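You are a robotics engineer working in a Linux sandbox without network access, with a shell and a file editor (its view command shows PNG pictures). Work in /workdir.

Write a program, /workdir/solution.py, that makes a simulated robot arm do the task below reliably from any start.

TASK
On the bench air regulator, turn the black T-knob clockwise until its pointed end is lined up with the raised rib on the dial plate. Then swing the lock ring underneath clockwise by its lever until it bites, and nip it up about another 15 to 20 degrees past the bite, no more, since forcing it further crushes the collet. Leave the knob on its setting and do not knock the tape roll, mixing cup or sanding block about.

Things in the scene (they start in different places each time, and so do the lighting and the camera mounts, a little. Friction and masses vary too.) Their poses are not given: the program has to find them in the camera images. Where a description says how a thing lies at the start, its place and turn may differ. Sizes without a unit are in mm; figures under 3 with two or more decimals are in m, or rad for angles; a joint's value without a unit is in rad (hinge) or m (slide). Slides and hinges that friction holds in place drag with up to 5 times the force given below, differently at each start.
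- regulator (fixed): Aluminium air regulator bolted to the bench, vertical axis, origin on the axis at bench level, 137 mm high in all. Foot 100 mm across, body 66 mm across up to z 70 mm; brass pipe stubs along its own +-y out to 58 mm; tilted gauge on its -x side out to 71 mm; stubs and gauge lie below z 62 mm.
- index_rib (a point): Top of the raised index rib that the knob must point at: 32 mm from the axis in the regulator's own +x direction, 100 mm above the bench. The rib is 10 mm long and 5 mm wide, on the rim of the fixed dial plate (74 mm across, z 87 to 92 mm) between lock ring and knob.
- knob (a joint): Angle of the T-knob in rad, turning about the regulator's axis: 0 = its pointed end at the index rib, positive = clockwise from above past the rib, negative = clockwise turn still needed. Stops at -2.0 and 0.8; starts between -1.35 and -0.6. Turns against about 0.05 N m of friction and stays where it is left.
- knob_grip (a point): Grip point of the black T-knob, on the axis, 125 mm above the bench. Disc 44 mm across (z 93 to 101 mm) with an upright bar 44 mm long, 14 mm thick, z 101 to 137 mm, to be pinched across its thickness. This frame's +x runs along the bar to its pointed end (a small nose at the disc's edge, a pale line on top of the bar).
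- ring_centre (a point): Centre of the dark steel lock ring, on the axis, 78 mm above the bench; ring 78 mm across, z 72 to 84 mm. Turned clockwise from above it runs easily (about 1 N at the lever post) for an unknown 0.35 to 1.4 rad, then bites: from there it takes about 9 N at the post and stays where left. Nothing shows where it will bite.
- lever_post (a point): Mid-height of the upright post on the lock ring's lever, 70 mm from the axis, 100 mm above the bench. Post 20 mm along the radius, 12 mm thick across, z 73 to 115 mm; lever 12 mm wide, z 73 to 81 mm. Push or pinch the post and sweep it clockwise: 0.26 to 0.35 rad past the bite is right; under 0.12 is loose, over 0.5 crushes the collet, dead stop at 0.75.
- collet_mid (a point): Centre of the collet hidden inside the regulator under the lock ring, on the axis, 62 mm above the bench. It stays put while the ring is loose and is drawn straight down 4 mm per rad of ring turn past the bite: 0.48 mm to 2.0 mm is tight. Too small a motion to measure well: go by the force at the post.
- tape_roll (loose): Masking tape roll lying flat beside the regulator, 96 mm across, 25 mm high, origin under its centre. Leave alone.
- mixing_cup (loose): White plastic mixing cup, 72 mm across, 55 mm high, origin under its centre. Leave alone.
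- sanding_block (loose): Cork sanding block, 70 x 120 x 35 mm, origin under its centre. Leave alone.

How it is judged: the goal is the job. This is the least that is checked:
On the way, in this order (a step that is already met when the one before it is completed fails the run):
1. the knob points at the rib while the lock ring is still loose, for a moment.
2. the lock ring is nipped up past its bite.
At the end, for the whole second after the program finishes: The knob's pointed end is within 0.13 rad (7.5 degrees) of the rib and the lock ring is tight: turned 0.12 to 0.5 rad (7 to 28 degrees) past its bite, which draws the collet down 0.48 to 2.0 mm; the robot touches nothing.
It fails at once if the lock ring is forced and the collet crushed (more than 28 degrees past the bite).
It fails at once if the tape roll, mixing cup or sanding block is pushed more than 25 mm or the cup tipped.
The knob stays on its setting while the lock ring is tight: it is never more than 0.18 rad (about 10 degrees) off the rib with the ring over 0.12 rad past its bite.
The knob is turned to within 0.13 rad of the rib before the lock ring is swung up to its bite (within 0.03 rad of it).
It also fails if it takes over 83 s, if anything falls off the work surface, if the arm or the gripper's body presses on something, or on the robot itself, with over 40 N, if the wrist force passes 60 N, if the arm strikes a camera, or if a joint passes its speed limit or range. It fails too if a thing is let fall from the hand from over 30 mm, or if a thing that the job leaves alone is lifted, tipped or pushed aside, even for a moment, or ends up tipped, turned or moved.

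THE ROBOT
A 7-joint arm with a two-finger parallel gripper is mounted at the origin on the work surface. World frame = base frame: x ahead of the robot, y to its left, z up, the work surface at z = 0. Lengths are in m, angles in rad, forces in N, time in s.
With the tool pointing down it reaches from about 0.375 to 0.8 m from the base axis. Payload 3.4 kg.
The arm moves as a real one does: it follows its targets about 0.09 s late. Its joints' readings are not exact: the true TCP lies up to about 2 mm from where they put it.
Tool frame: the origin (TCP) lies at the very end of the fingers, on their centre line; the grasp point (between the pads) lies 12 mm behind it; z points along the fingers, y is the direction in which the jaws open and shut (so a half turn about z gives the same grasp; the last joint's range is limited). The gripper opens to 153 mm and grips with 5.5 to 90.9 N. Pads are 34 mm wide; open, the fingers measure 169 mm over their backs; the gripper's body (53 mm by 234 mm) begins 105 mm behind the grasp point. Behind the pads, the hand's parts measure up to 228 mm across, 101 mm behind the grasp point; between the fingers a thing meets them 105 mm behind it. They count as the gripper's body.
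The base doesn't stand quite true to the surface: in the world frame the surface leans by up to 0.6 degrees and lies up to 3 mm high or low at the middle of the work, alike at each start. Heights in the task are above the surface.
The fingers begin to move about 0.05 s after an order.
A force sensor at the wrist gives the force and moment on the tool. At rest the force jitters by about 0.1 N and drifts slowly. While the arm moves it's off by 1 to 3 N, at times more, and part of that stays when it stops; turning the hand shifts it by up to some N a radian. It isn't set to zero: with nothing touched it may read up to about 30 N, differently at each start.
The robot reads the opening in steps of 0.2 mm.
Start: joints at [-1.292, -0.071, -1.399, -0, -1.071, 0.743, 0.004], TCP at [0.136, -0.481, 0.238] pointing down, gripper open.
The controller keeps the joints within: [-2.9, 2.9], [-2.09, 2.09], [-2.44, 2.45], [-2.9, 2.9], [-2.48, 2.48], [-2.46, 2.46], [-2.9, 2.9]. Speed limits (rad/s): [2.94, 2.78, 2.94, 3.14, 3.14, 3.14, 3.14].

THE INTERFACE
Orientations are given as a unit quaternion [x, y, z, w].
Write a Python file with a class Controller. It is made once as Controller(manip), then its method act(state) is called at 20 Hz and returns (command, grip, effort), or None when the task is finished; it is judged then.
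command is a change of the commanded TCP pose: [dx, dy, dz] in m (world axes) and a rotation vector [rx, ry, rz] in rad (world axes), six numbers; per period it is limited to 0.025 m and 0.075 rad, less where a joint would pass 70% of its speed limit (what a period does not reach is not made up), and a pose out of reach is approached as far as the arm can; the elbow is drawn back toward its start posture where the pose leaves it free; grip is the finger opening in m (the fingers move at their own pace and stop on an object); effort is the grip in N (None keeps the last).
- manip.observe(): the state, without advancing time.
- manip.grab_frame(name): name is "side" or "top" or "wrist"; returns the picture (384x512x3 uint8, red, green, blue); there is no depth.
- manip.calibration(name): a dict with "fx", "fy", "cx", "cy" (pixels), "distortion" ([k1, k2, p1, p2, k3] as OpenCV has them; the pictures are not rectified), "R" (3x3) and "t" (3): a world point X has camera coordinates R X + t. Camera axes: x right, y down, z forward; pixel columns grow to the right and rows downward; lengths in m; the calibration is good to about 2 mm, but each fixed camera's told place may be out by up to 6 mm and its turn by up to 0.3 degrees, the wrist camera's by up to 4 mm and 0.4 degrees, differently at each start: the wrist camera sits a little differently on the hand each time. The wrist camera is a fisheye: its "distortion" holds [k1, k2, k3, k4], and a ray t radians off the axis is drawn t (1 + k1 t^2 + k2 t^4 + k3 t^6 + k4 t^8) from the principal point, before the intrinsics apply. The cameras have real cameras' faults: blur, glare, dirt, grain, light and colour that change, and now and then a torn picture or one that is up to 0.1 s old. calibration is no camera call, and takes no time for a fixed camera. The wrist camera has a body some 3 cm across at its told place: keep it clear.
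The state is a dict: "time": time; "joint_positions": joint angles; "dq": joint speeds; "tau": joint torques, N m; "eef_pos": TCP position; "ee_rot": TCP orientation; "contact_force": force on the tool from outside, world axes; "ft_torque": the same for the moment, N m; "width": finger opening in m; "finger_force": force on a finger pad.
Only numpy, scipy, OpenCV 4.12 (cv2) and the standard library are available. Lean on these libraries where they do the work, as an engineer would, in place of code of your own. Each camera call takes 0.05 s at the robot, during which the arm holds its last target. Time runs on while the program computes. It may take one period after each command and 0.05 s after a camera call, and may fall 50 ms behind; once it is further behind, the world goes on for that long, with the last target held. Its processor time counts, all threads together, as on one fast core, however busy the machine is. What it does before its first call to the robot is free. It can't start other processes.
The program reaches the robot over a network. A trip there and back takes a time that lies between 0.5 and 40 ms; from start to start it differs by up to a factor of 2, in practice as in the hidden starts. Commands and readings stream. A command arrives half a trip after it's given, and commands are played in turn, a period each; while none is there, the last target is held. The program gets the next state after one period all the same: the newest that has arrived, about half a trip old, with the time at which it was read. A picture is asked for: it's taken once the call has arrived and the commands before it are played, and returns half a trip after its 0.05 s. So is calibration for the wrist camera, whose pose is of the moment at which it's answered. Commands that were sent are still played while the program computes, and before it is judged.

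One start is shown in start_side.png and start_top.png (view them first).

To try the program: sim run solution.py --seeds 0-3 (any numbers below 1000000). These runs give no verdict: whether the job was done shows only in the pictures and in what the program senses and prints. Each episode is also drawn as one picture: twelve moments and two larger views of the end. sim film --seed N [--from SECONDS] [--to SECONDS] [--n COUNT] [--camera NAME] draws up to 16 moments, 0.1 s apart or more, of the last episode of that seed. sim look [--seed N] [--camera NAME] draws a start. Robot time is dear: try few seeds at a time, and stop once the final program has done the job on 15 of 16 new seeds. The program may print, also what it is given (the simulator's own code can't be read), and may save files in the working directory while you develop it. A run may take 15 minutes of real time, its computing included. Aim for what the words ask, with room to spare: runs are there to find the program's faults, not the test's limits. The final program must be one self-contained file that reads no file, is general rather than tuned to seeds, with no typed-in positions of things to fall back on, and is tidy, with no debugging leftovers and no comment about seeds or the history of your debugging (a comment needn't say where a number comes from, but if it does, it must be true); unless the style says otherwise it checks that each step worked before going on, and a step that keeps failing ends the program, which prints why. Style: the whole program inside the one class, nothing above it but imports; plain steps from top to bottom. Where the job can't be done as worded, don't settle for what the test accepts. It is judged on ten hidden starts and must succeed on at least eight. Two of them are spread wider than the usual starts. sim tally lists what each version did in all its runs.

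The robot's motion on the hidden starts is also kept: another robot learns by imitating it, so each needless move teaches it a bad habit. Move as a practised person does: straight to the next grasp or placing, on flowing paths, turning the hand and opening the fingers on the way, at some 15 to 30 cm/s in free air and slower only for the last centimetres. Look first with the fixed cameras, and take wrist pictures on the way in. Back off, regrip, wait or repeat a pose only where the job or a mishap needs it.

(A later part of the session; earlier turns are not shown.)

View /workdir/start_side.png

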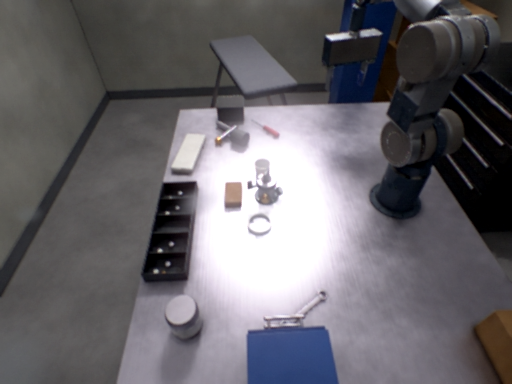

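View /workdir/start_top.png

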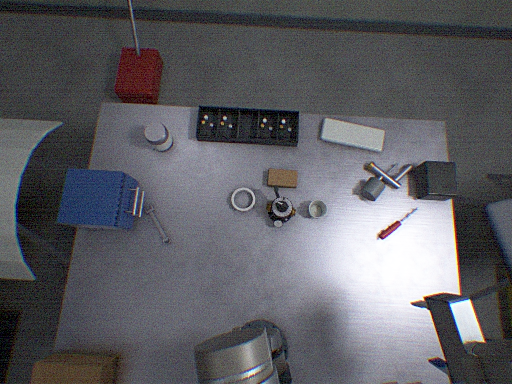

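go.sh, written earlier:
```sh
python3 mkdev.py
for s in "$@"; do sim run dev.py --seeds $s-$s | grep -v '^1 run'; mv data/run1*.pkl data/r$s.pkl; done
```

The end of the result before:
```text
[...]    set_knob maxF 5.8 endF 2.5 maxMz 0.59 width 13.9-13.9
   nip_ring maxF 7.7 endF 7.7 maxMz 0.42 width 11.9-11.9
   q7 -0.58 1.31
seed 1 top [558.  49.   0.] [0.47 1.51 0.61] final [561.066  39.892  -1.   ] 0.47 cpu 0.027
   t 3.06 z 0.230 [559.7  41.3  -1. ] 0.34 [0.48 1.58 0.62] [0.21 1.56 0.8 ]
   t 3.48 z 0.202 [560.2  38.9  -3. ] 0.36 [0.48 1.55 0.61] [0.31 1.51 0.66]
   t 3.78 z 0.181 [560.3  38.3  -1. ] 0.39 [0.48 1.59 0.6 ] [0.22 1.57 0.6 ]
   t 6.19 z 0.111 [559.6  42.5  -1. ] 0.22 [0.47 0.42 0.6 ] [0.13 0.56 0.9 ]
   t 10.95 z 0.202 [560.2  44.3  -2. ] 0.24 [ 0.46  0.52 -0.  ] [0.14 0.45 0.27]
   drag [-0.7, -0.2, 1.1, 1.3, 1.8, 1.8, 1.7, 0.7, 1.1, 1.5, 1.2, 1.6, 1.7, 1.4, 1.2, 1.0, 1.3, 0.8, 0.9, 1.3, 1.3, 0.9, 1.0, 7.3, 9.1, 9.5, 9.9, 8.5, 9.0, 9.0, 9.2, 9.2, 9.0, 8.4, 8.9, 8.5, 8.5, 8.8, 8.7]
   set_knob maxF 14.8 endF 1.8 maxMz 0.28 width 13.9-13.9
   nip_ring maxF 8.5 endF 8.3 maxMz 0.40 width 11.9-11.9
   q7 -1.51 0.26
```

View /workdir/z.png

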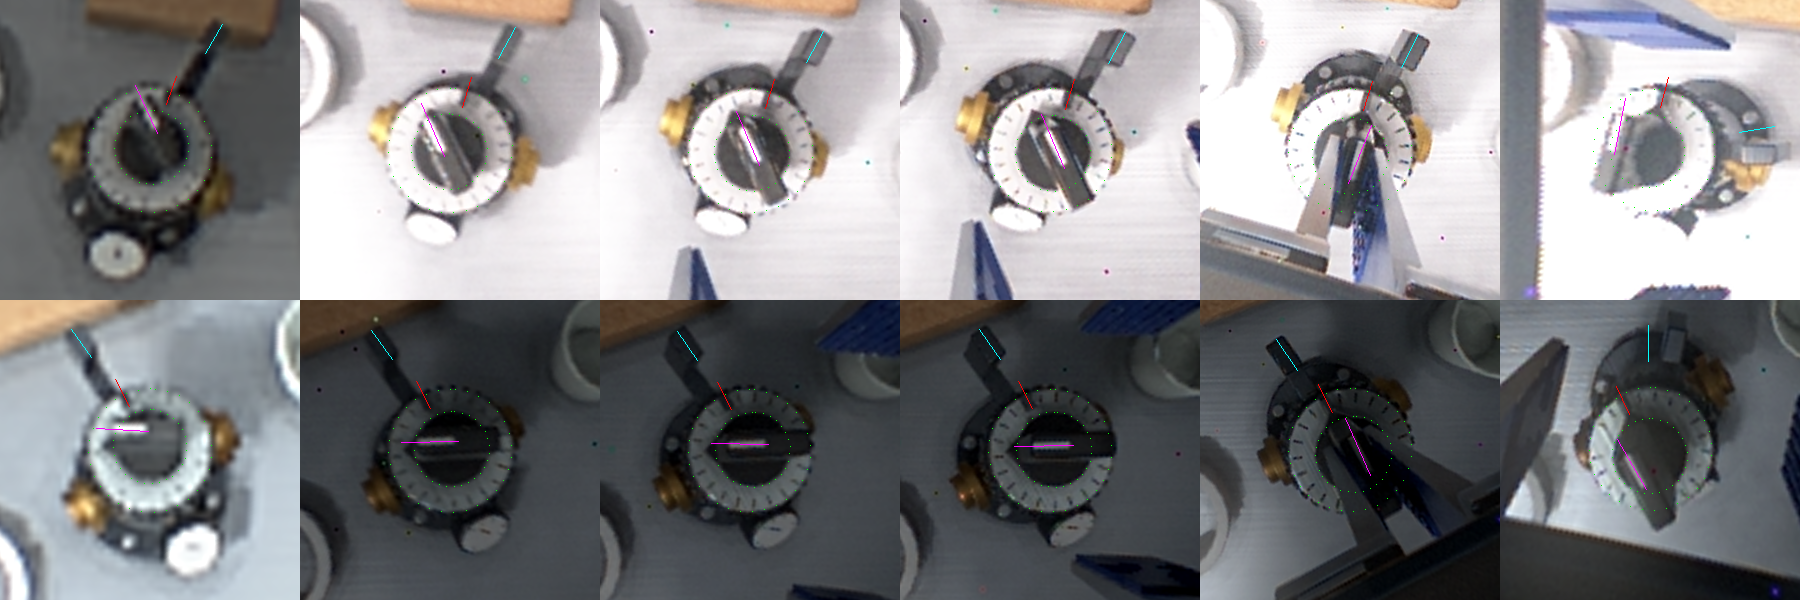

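View /workdir/pics/film_13_1.png

```bash
cd /workdir; bash go.sh 31 47 53 59 61 21 && python3 ana.py 31 47 53 59 61 21
```

View /workdir/z.png

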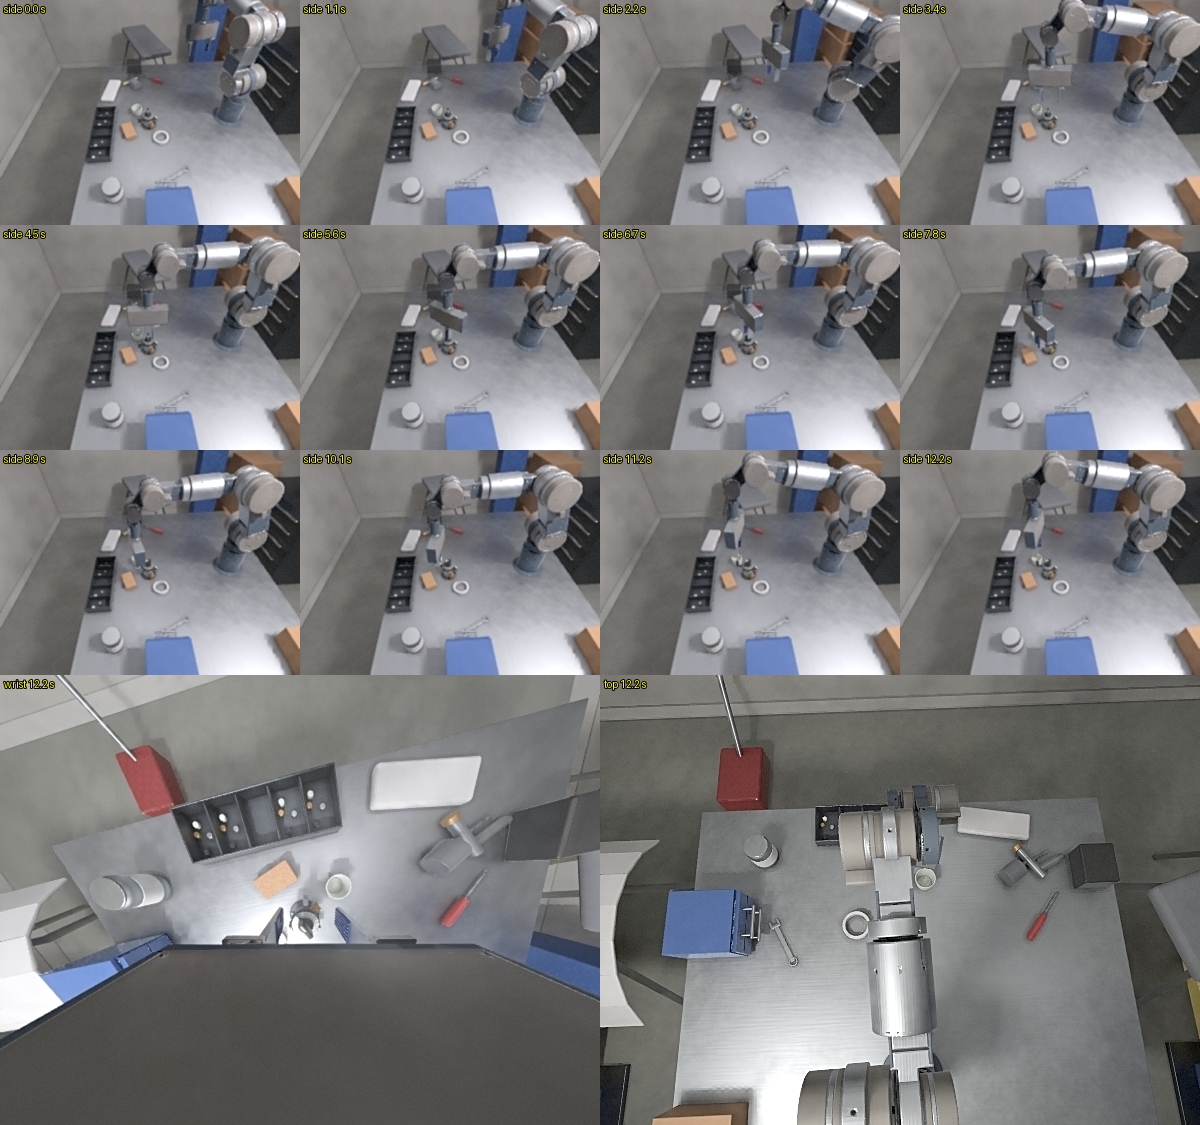

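```text
seed 31: ran (13.46 s)
  peaks (forces smoothed over 0.04 s; joint_speed as a share of its limit): {'wrist_N': 13.49, 'joint_speed': 0.42}
  printed:
    The ring bit after 77 degrees and was nipped up 17.3 more.
    Done: the knob is on the rib and the lock ring is nipped up.
seed 31 drawn, picture: /workdir/pics/film_14_31.png
seed 47: ran (13.05 s)
  peaks (forces smoothed over 0.04 s; joint_speed as a share of its limit): {'wrist_N': 6.28, 'joint_speed': 0.42}
  printed:
    The ring bit after 27 degrees and was nipped up 17.4 more.
    Done: the knob is on the rib and the lock ring is nipped up.
seed 47 drawn, picture: /workdir/pics/film_15_47.png
seed 53: ran (12.97 s)
  peaks (forces smoothed over 0.04 s; joint_speed as a share of its limit): {'wrist_N': 11.42, 'joint_speed': 0.41}
  printed:
    The ring bit after 33 degrees and was nipped up 17.4 more.
    Done: the knob is on the rib and the lock ring is nipped up.
seed 53 drawn, picture: /workdir/pics/film_16_53.png
seed 59: ran (14.74 s)
  peaks (forces smoothed over 0.04 s; joint_speed as a share of its limit): {'wrist_N': 11.61, 'joint_speed': 0.42}
  printed:
    The ring bit after 80 degrees and was nipped up 17.4 more.
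    Done: the knob is on the rib and the lock ring is nipped up.
seed 59 drawn, picture: /workdir/pics/film_17_59.png
seed 61: ran (12.38 s)
  peaks (forces smoothed over 0.04 s; joint_speed as a share of its limit): {'wrist_N': 10.99, 'joint_speed': 0.41}
  printed:
    The ring bit after 18 degrees and was nipped up 17.3 more.
    Done: the knob is on the rib and the lock ring is nipped up.
seed 61 drawn, picture: /workdir/pics/film_18_61.png
seed 21: ran (14.16 s)
  peaks (forces smoothed over 0.04 s; joint_speed as a share of its limit): {'wrist_N': 5.46, 'joint_speed': 0.41}
  printed:
    The ring bit after 61 degrees and was nipped up 17.4 more.
    Done: the knob is on the rib and the lock ring is nipped up.
seed 21 drawn, picture: /workdir/pics/film_19_21.png
seed 31 top [ 599. -258.    0.] [0.133 0.963 2.273] final [ 593.753 -257.101   -2.   ] 0.173 cpu 0.016
   t 2.20 z 0.231 [ 595.7 -260.1   -2. ] 0.28 [0.18 1.06 1.54] [0.34 1.77 0.98]
   t 2.62 z 0.201 [ 597.3 -258.3   -3. ] 0.29 [0.17 0.99 1.57] [0.07 1.13 0.88]
   t 2.93 z 0.179 [ 597.  -257.9   -1.5] 0.29 [0.19 0.98 1.57] [0.16 1.28 0.88]
   t 5.05 z 0.110 [ 594.7 -260.4   -3. ] 0.26 [0.16 0.18 1.55] [0.28 0.73 0.67]
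   t 12.16 z 0.202 [ 591.8 -261.2   -7. ] 0.27 [0.17 0.2  3.24] [0.29 0.84 0.39]
   drag [-2.1, -0.4, 0.4, 1.4, 0.6, 1.1, 0.7, 1.3, 0.7, 1.4, 1.3, 0.8, 1.3, 0.9, 0.3, 0.5, 1.3, 1.0, 0.1, 0.4, 0.3, 0.1, 0.6, 0.4, 0.7, -0.1, 0.2, 0.6, 0.1, 0.1, 0.1, -0.1, -0.6, -0.7, -0.6, -0.5, -0.6, -0.6, -0.2, -0.0, -0.5, -0.5, -1.6, -0.8, -1.1, -1.2, -1.0, -0.5, -0.5, -0.9, -0.8, -0.6, -0.9, 6.8, 6.7, 6.4, 5.9, 6.2, 6.9, 6.3, 6.1, 6.5, 6.4, 5.7, 5.8, 5.9, 5.9, 5.9, 5.9]
   set_knob maxF 12.5 endF 2.0 maxMz 0.21 width 13.9-13.9
   nip_ring maxF 6.5 endF 6.5 maxMz 0.40 width 11.9-11.9
   q7 -1.87 0.00
seed 47 top [586. 270.   0.] [-0.012  1.058 -0.232] final [578.916 263.247  -3.   ] -0.022 cpu 0.026
   t 4.05 z 0.231 [579.8 263.1  -3. ] 0.40 [-0.02  0.98 -0.21] [0.5  1.75 0.72]
   t 4.46 z 0.201 [579.8 263.1  -3. ] 0.40 [-0.02  1.01 -0.22] [0.45 1.85 0.77]
   t 4.78 z 0.178 [579.8 263.2  -4. ] 0.39 [-0.01  1.01 -0.21] [0.51 1.83 0.77]
   t 7.09 z 0.109 [579.9 263.4  -4. ] 0.35 [-0.02 -0.01 -0.22] [0.53 1.68 0.73]
   t 11.75 z 0.200 [579.5 261.9  -1. ] 0.26 [-0.05 -0.01 -1.  ] [0.39 1.18 0.68]
   drag [-0.0, -0.2, 1.1, 1.3, 1.6, 1.2, 1.2, 1.3, 1.0, 1.6, 1.8, 1.6, 1.1, 1.4, 0.9, 1.2, 1.4, 0.3, 1.0, 1.3, 1.0, 8.3, 8.0, 8.7, 8.5, 8.7, 8.6, 8.6, 8.8, 8.1, 8.4, 8.3, 8.1, 8.2, 8.1, 8.5, 8.2]
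   set_knob maxF 4.3 endF 0.6 maxMz 0.35 width 13.9-13.9
   nip_ring maxF 5.8 endF 5.8 maxMz 0.56 width 11.9-11.9
   q7 -0.58 1.31
seed 53 top [423. 131.   0.] [0.824 2.034 0.654] final [426.154 136.928  -5.   ] 0.824 cpu 0.023
   t 3.36 z 0.231 [424.5 136.3  -1. ] 0.39 [0.81 2.06 0.65] [0.6  1.64 0.97]
   t 3.77 z 0.202 [424.1 141.2  -5. ] 0.39 [0.84 2.13 0.69] [0.65 1.59 0.94]
   t 4.09 z 0.180 [425.  136.4  -5. ] 0.41 [0.81 2.09 0.67] [0.69 1.68 0.91]
   t 6.75 z 0.108 [425.8 137.8  -1. ] 0.27 [0.83 0.83 0.68] [0.3  0.76 0.79]
   t 11.67 z 0.198 [428.  138.1   1. ] 0.25 [ 0.82  0.84 -0.2 ] [0.34 1.69 0.57]
   drag [0.2, 0.2, 1.1, 1.6, 1.6, 1.0, 0.7, 0.6, 0.7, 0.3, 0.0, 0.2, 0.4, 0.7, 0.3, 0.4, 0.4, -0.4, -0.9, -0.1, -1.1, -1.0, -1.3, -0.9, 1.8, 7.0, 6.0, 6.0, 6.2, 5.9, 5.5, 5.8, 5.2, 5.5, 4.7, 4.2, 4.5, 4.3, 4.5, 4.7, 4.7]
   set_knob maxF 14.4 endF 1.7 maxMz 0.41 width 13.9-13.9
   nip_ring maxF 5.6 endF 5.6 maxMz 0.34 width 11.9-11.9
   q7 -1.77 0.45
seed 59 top [503.  85.   0.] [0.208 1.358 1.508] final [502.254  89.112  -1.   ] 0.218 cpu 0.028
   t 3.02 z 0.231 [500.4  90.4  -1. ] 0.34 [0.22 1.46 1.54] [0.37 1.05 0.93]
   t 3.43 z 0.203 [500.4  89.6   0. ] 0.36 [0.22 1.42 1.53] [0.41 1.8  0.91]
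   t 3.75 z 0.181 [500.9  89.1  -2.5] 0.35 [0.23 1.42 1.52] [0.45 1.79 0.9 ]
   t 6.27 z 0.111 [502.5  90.4  -2. ] 0.34 [0.22 0.21 1.54] [0.54 1.76 0.76]
   t 13.43 z 0.202 [502.4  90.1  -2. ] 0.37 [ 0.22  0.21 -0.18] [0.58 1.36 0.6 ]
   drag [0.4, 0.4, 0.6, 1.0, 0.7, 0.7, 1.5, 1.2, 1.3, 0.9, 1.2, 1.0, 1.0, 0.5, 1.4, 1.5, 2.2, 1.3, 1.9, 1.6, 1.6, 2.0, 2.2, 2.0, 2.1, 2.2, 2.1, 2.4, 2.6, 2.4, 2.6, 2.6, 2.6, 3.1, 3.2, 3.0, 3.2, 3.7, 3.4, 3.4, 4.4, 4.3, 4.2, 4.0, 3.8, 3.8, 3.4, 3.9, 4.1, 4.8, 4.6, 4.2, 4.3, 4.4, 4.7, 12.6, 13.0, 12.7, 12.1, 13.1, 13.0, 12.4, 12.7, 13.4, 13.3, 13.3, 13.2, 13.1, 13.0, 13.2, 13.1]
   set_knob maxF 15.9 endF 2.1 maxMz 0.27 width 13.9-13.9
   nip_ring maxF 11.4 endF 11.2 maxMz 0.57 width 11.9-11.9
   q7 -1.26 0.31
seed 61 top [572. 111.   0.] [ 0.293  1.263 -0.467] final [567.22  114.132  -2.   ] 0.303 cpu 0.036
   t 3.36 z 0.231 [567.4 113.5  -2. ] 0.32 [ 0.31  1.37 -0.44] [0.52 1.48 0.98]
   t 3.77 z 0.202 [567.8 112.9  -2. ] 0.31 [ 0.3   1.34 -0.44] [0.49 1.76 0.92]
   t 4.09 z 0.180 [568.  112.5  -3. ] 0.30 [ 0.3   1.33 -0.45] [0.41 1.55 0.88]
   t 6.46 z 0.110 [566.9 116.1  -3. ] 0.33 [ 0.31  0.28 -0.46] [0.48 1.89 0.8 ]
   t 11.07 z 0.201 [569.9 117.9  -3. ] 0.25 [ 0.31  0.38 -0.85] [0.36 1.06 0.52]
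   drag [-0.4, -0.7, 0.9, 1.6, 1.5, 1.8, 2.0, 1.2, 1.5, 1.6, 2.2, 2.1, 1.7, 1.7, 1.8, 1.8, 6.4, 9.3, 9.8, 9.7, 9.6, 9.4, 9.6, 8.6, 9.8, 9.1, 9.0, 9.3, 9.1, 9.3, 9.7, 9.6]
   set_knob maxF 20.9 endF 2.1 maxMz 0.34 width 13.9-13.9
   nip_ring maxF 7.5 endF 7.3 maxMz 0.45 width 11.9-11.9
   q7 -1.15 1.16
seed 21 top [604. 196.   0.] [0.584 1.744 0.884] final [598.249 190.707  -2.   ] 0.604 cpu 0.036
   t 3.76 z 0.230 [599.  192.4   0. ] 0.28 [0.61 1.89 0.87] [0.6  0.77 0.58]
   t 4.17 z 0.202 [598.8 191.6  -2. ] 0.28 [0.59 1.86 0.86] [0.55 1.08 0.59]
   t 4.49 z 0.181 [598.6 191.2  -2. ] 0.29 [0.6  1.88 0.85] [0.57 0.82 0.55]
   t 7.10 z 0.110 [598.5 190.4   0. ] 0.28 [0.62 0.6  0.84] [0.42 1.72 0.94]
   t 12.86 z 0.201 [598.  189.4   2. ] 0.25 [ 0.57  0.53 -0.41] [0.57 0.97 0.33]
   drag [-1.0, 0.0, 1.4, 1.7, 1.4, 1.7, 1.4, 1.5, 0.8, 1.7, 0.7, 0.5, 1.2, 1.3, 0.5, 1.0, 0.9, 1.1, 1.3, 0.5, 0.4, 0.2, -0.2, 0.3, 0.3, 0.2, -0.5, -0.2, 0.5, 0.0, 0.3, -0.1, -1.2, -0.3, 0.1, -0.1, -0.4, -0.3, -0.4, -0.3, -0.8, -0.9, -1.0, 6.8, 6.4, 6.7, 6.9, 6.3, 6.6, 6.6, 6.6, 5.8, 5.9, 6.2, 6.1, 5.5, 5.6, 5.7, 5.6]
   set_knob maxF 4.3 endF 1.3 maxMz 0.21 width 13.9-13.9
   nip_ring maxF 5.5 endF 5.5 maxMz 0.43 width 11.9-11.9
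   q7 -1.57 0.74
```

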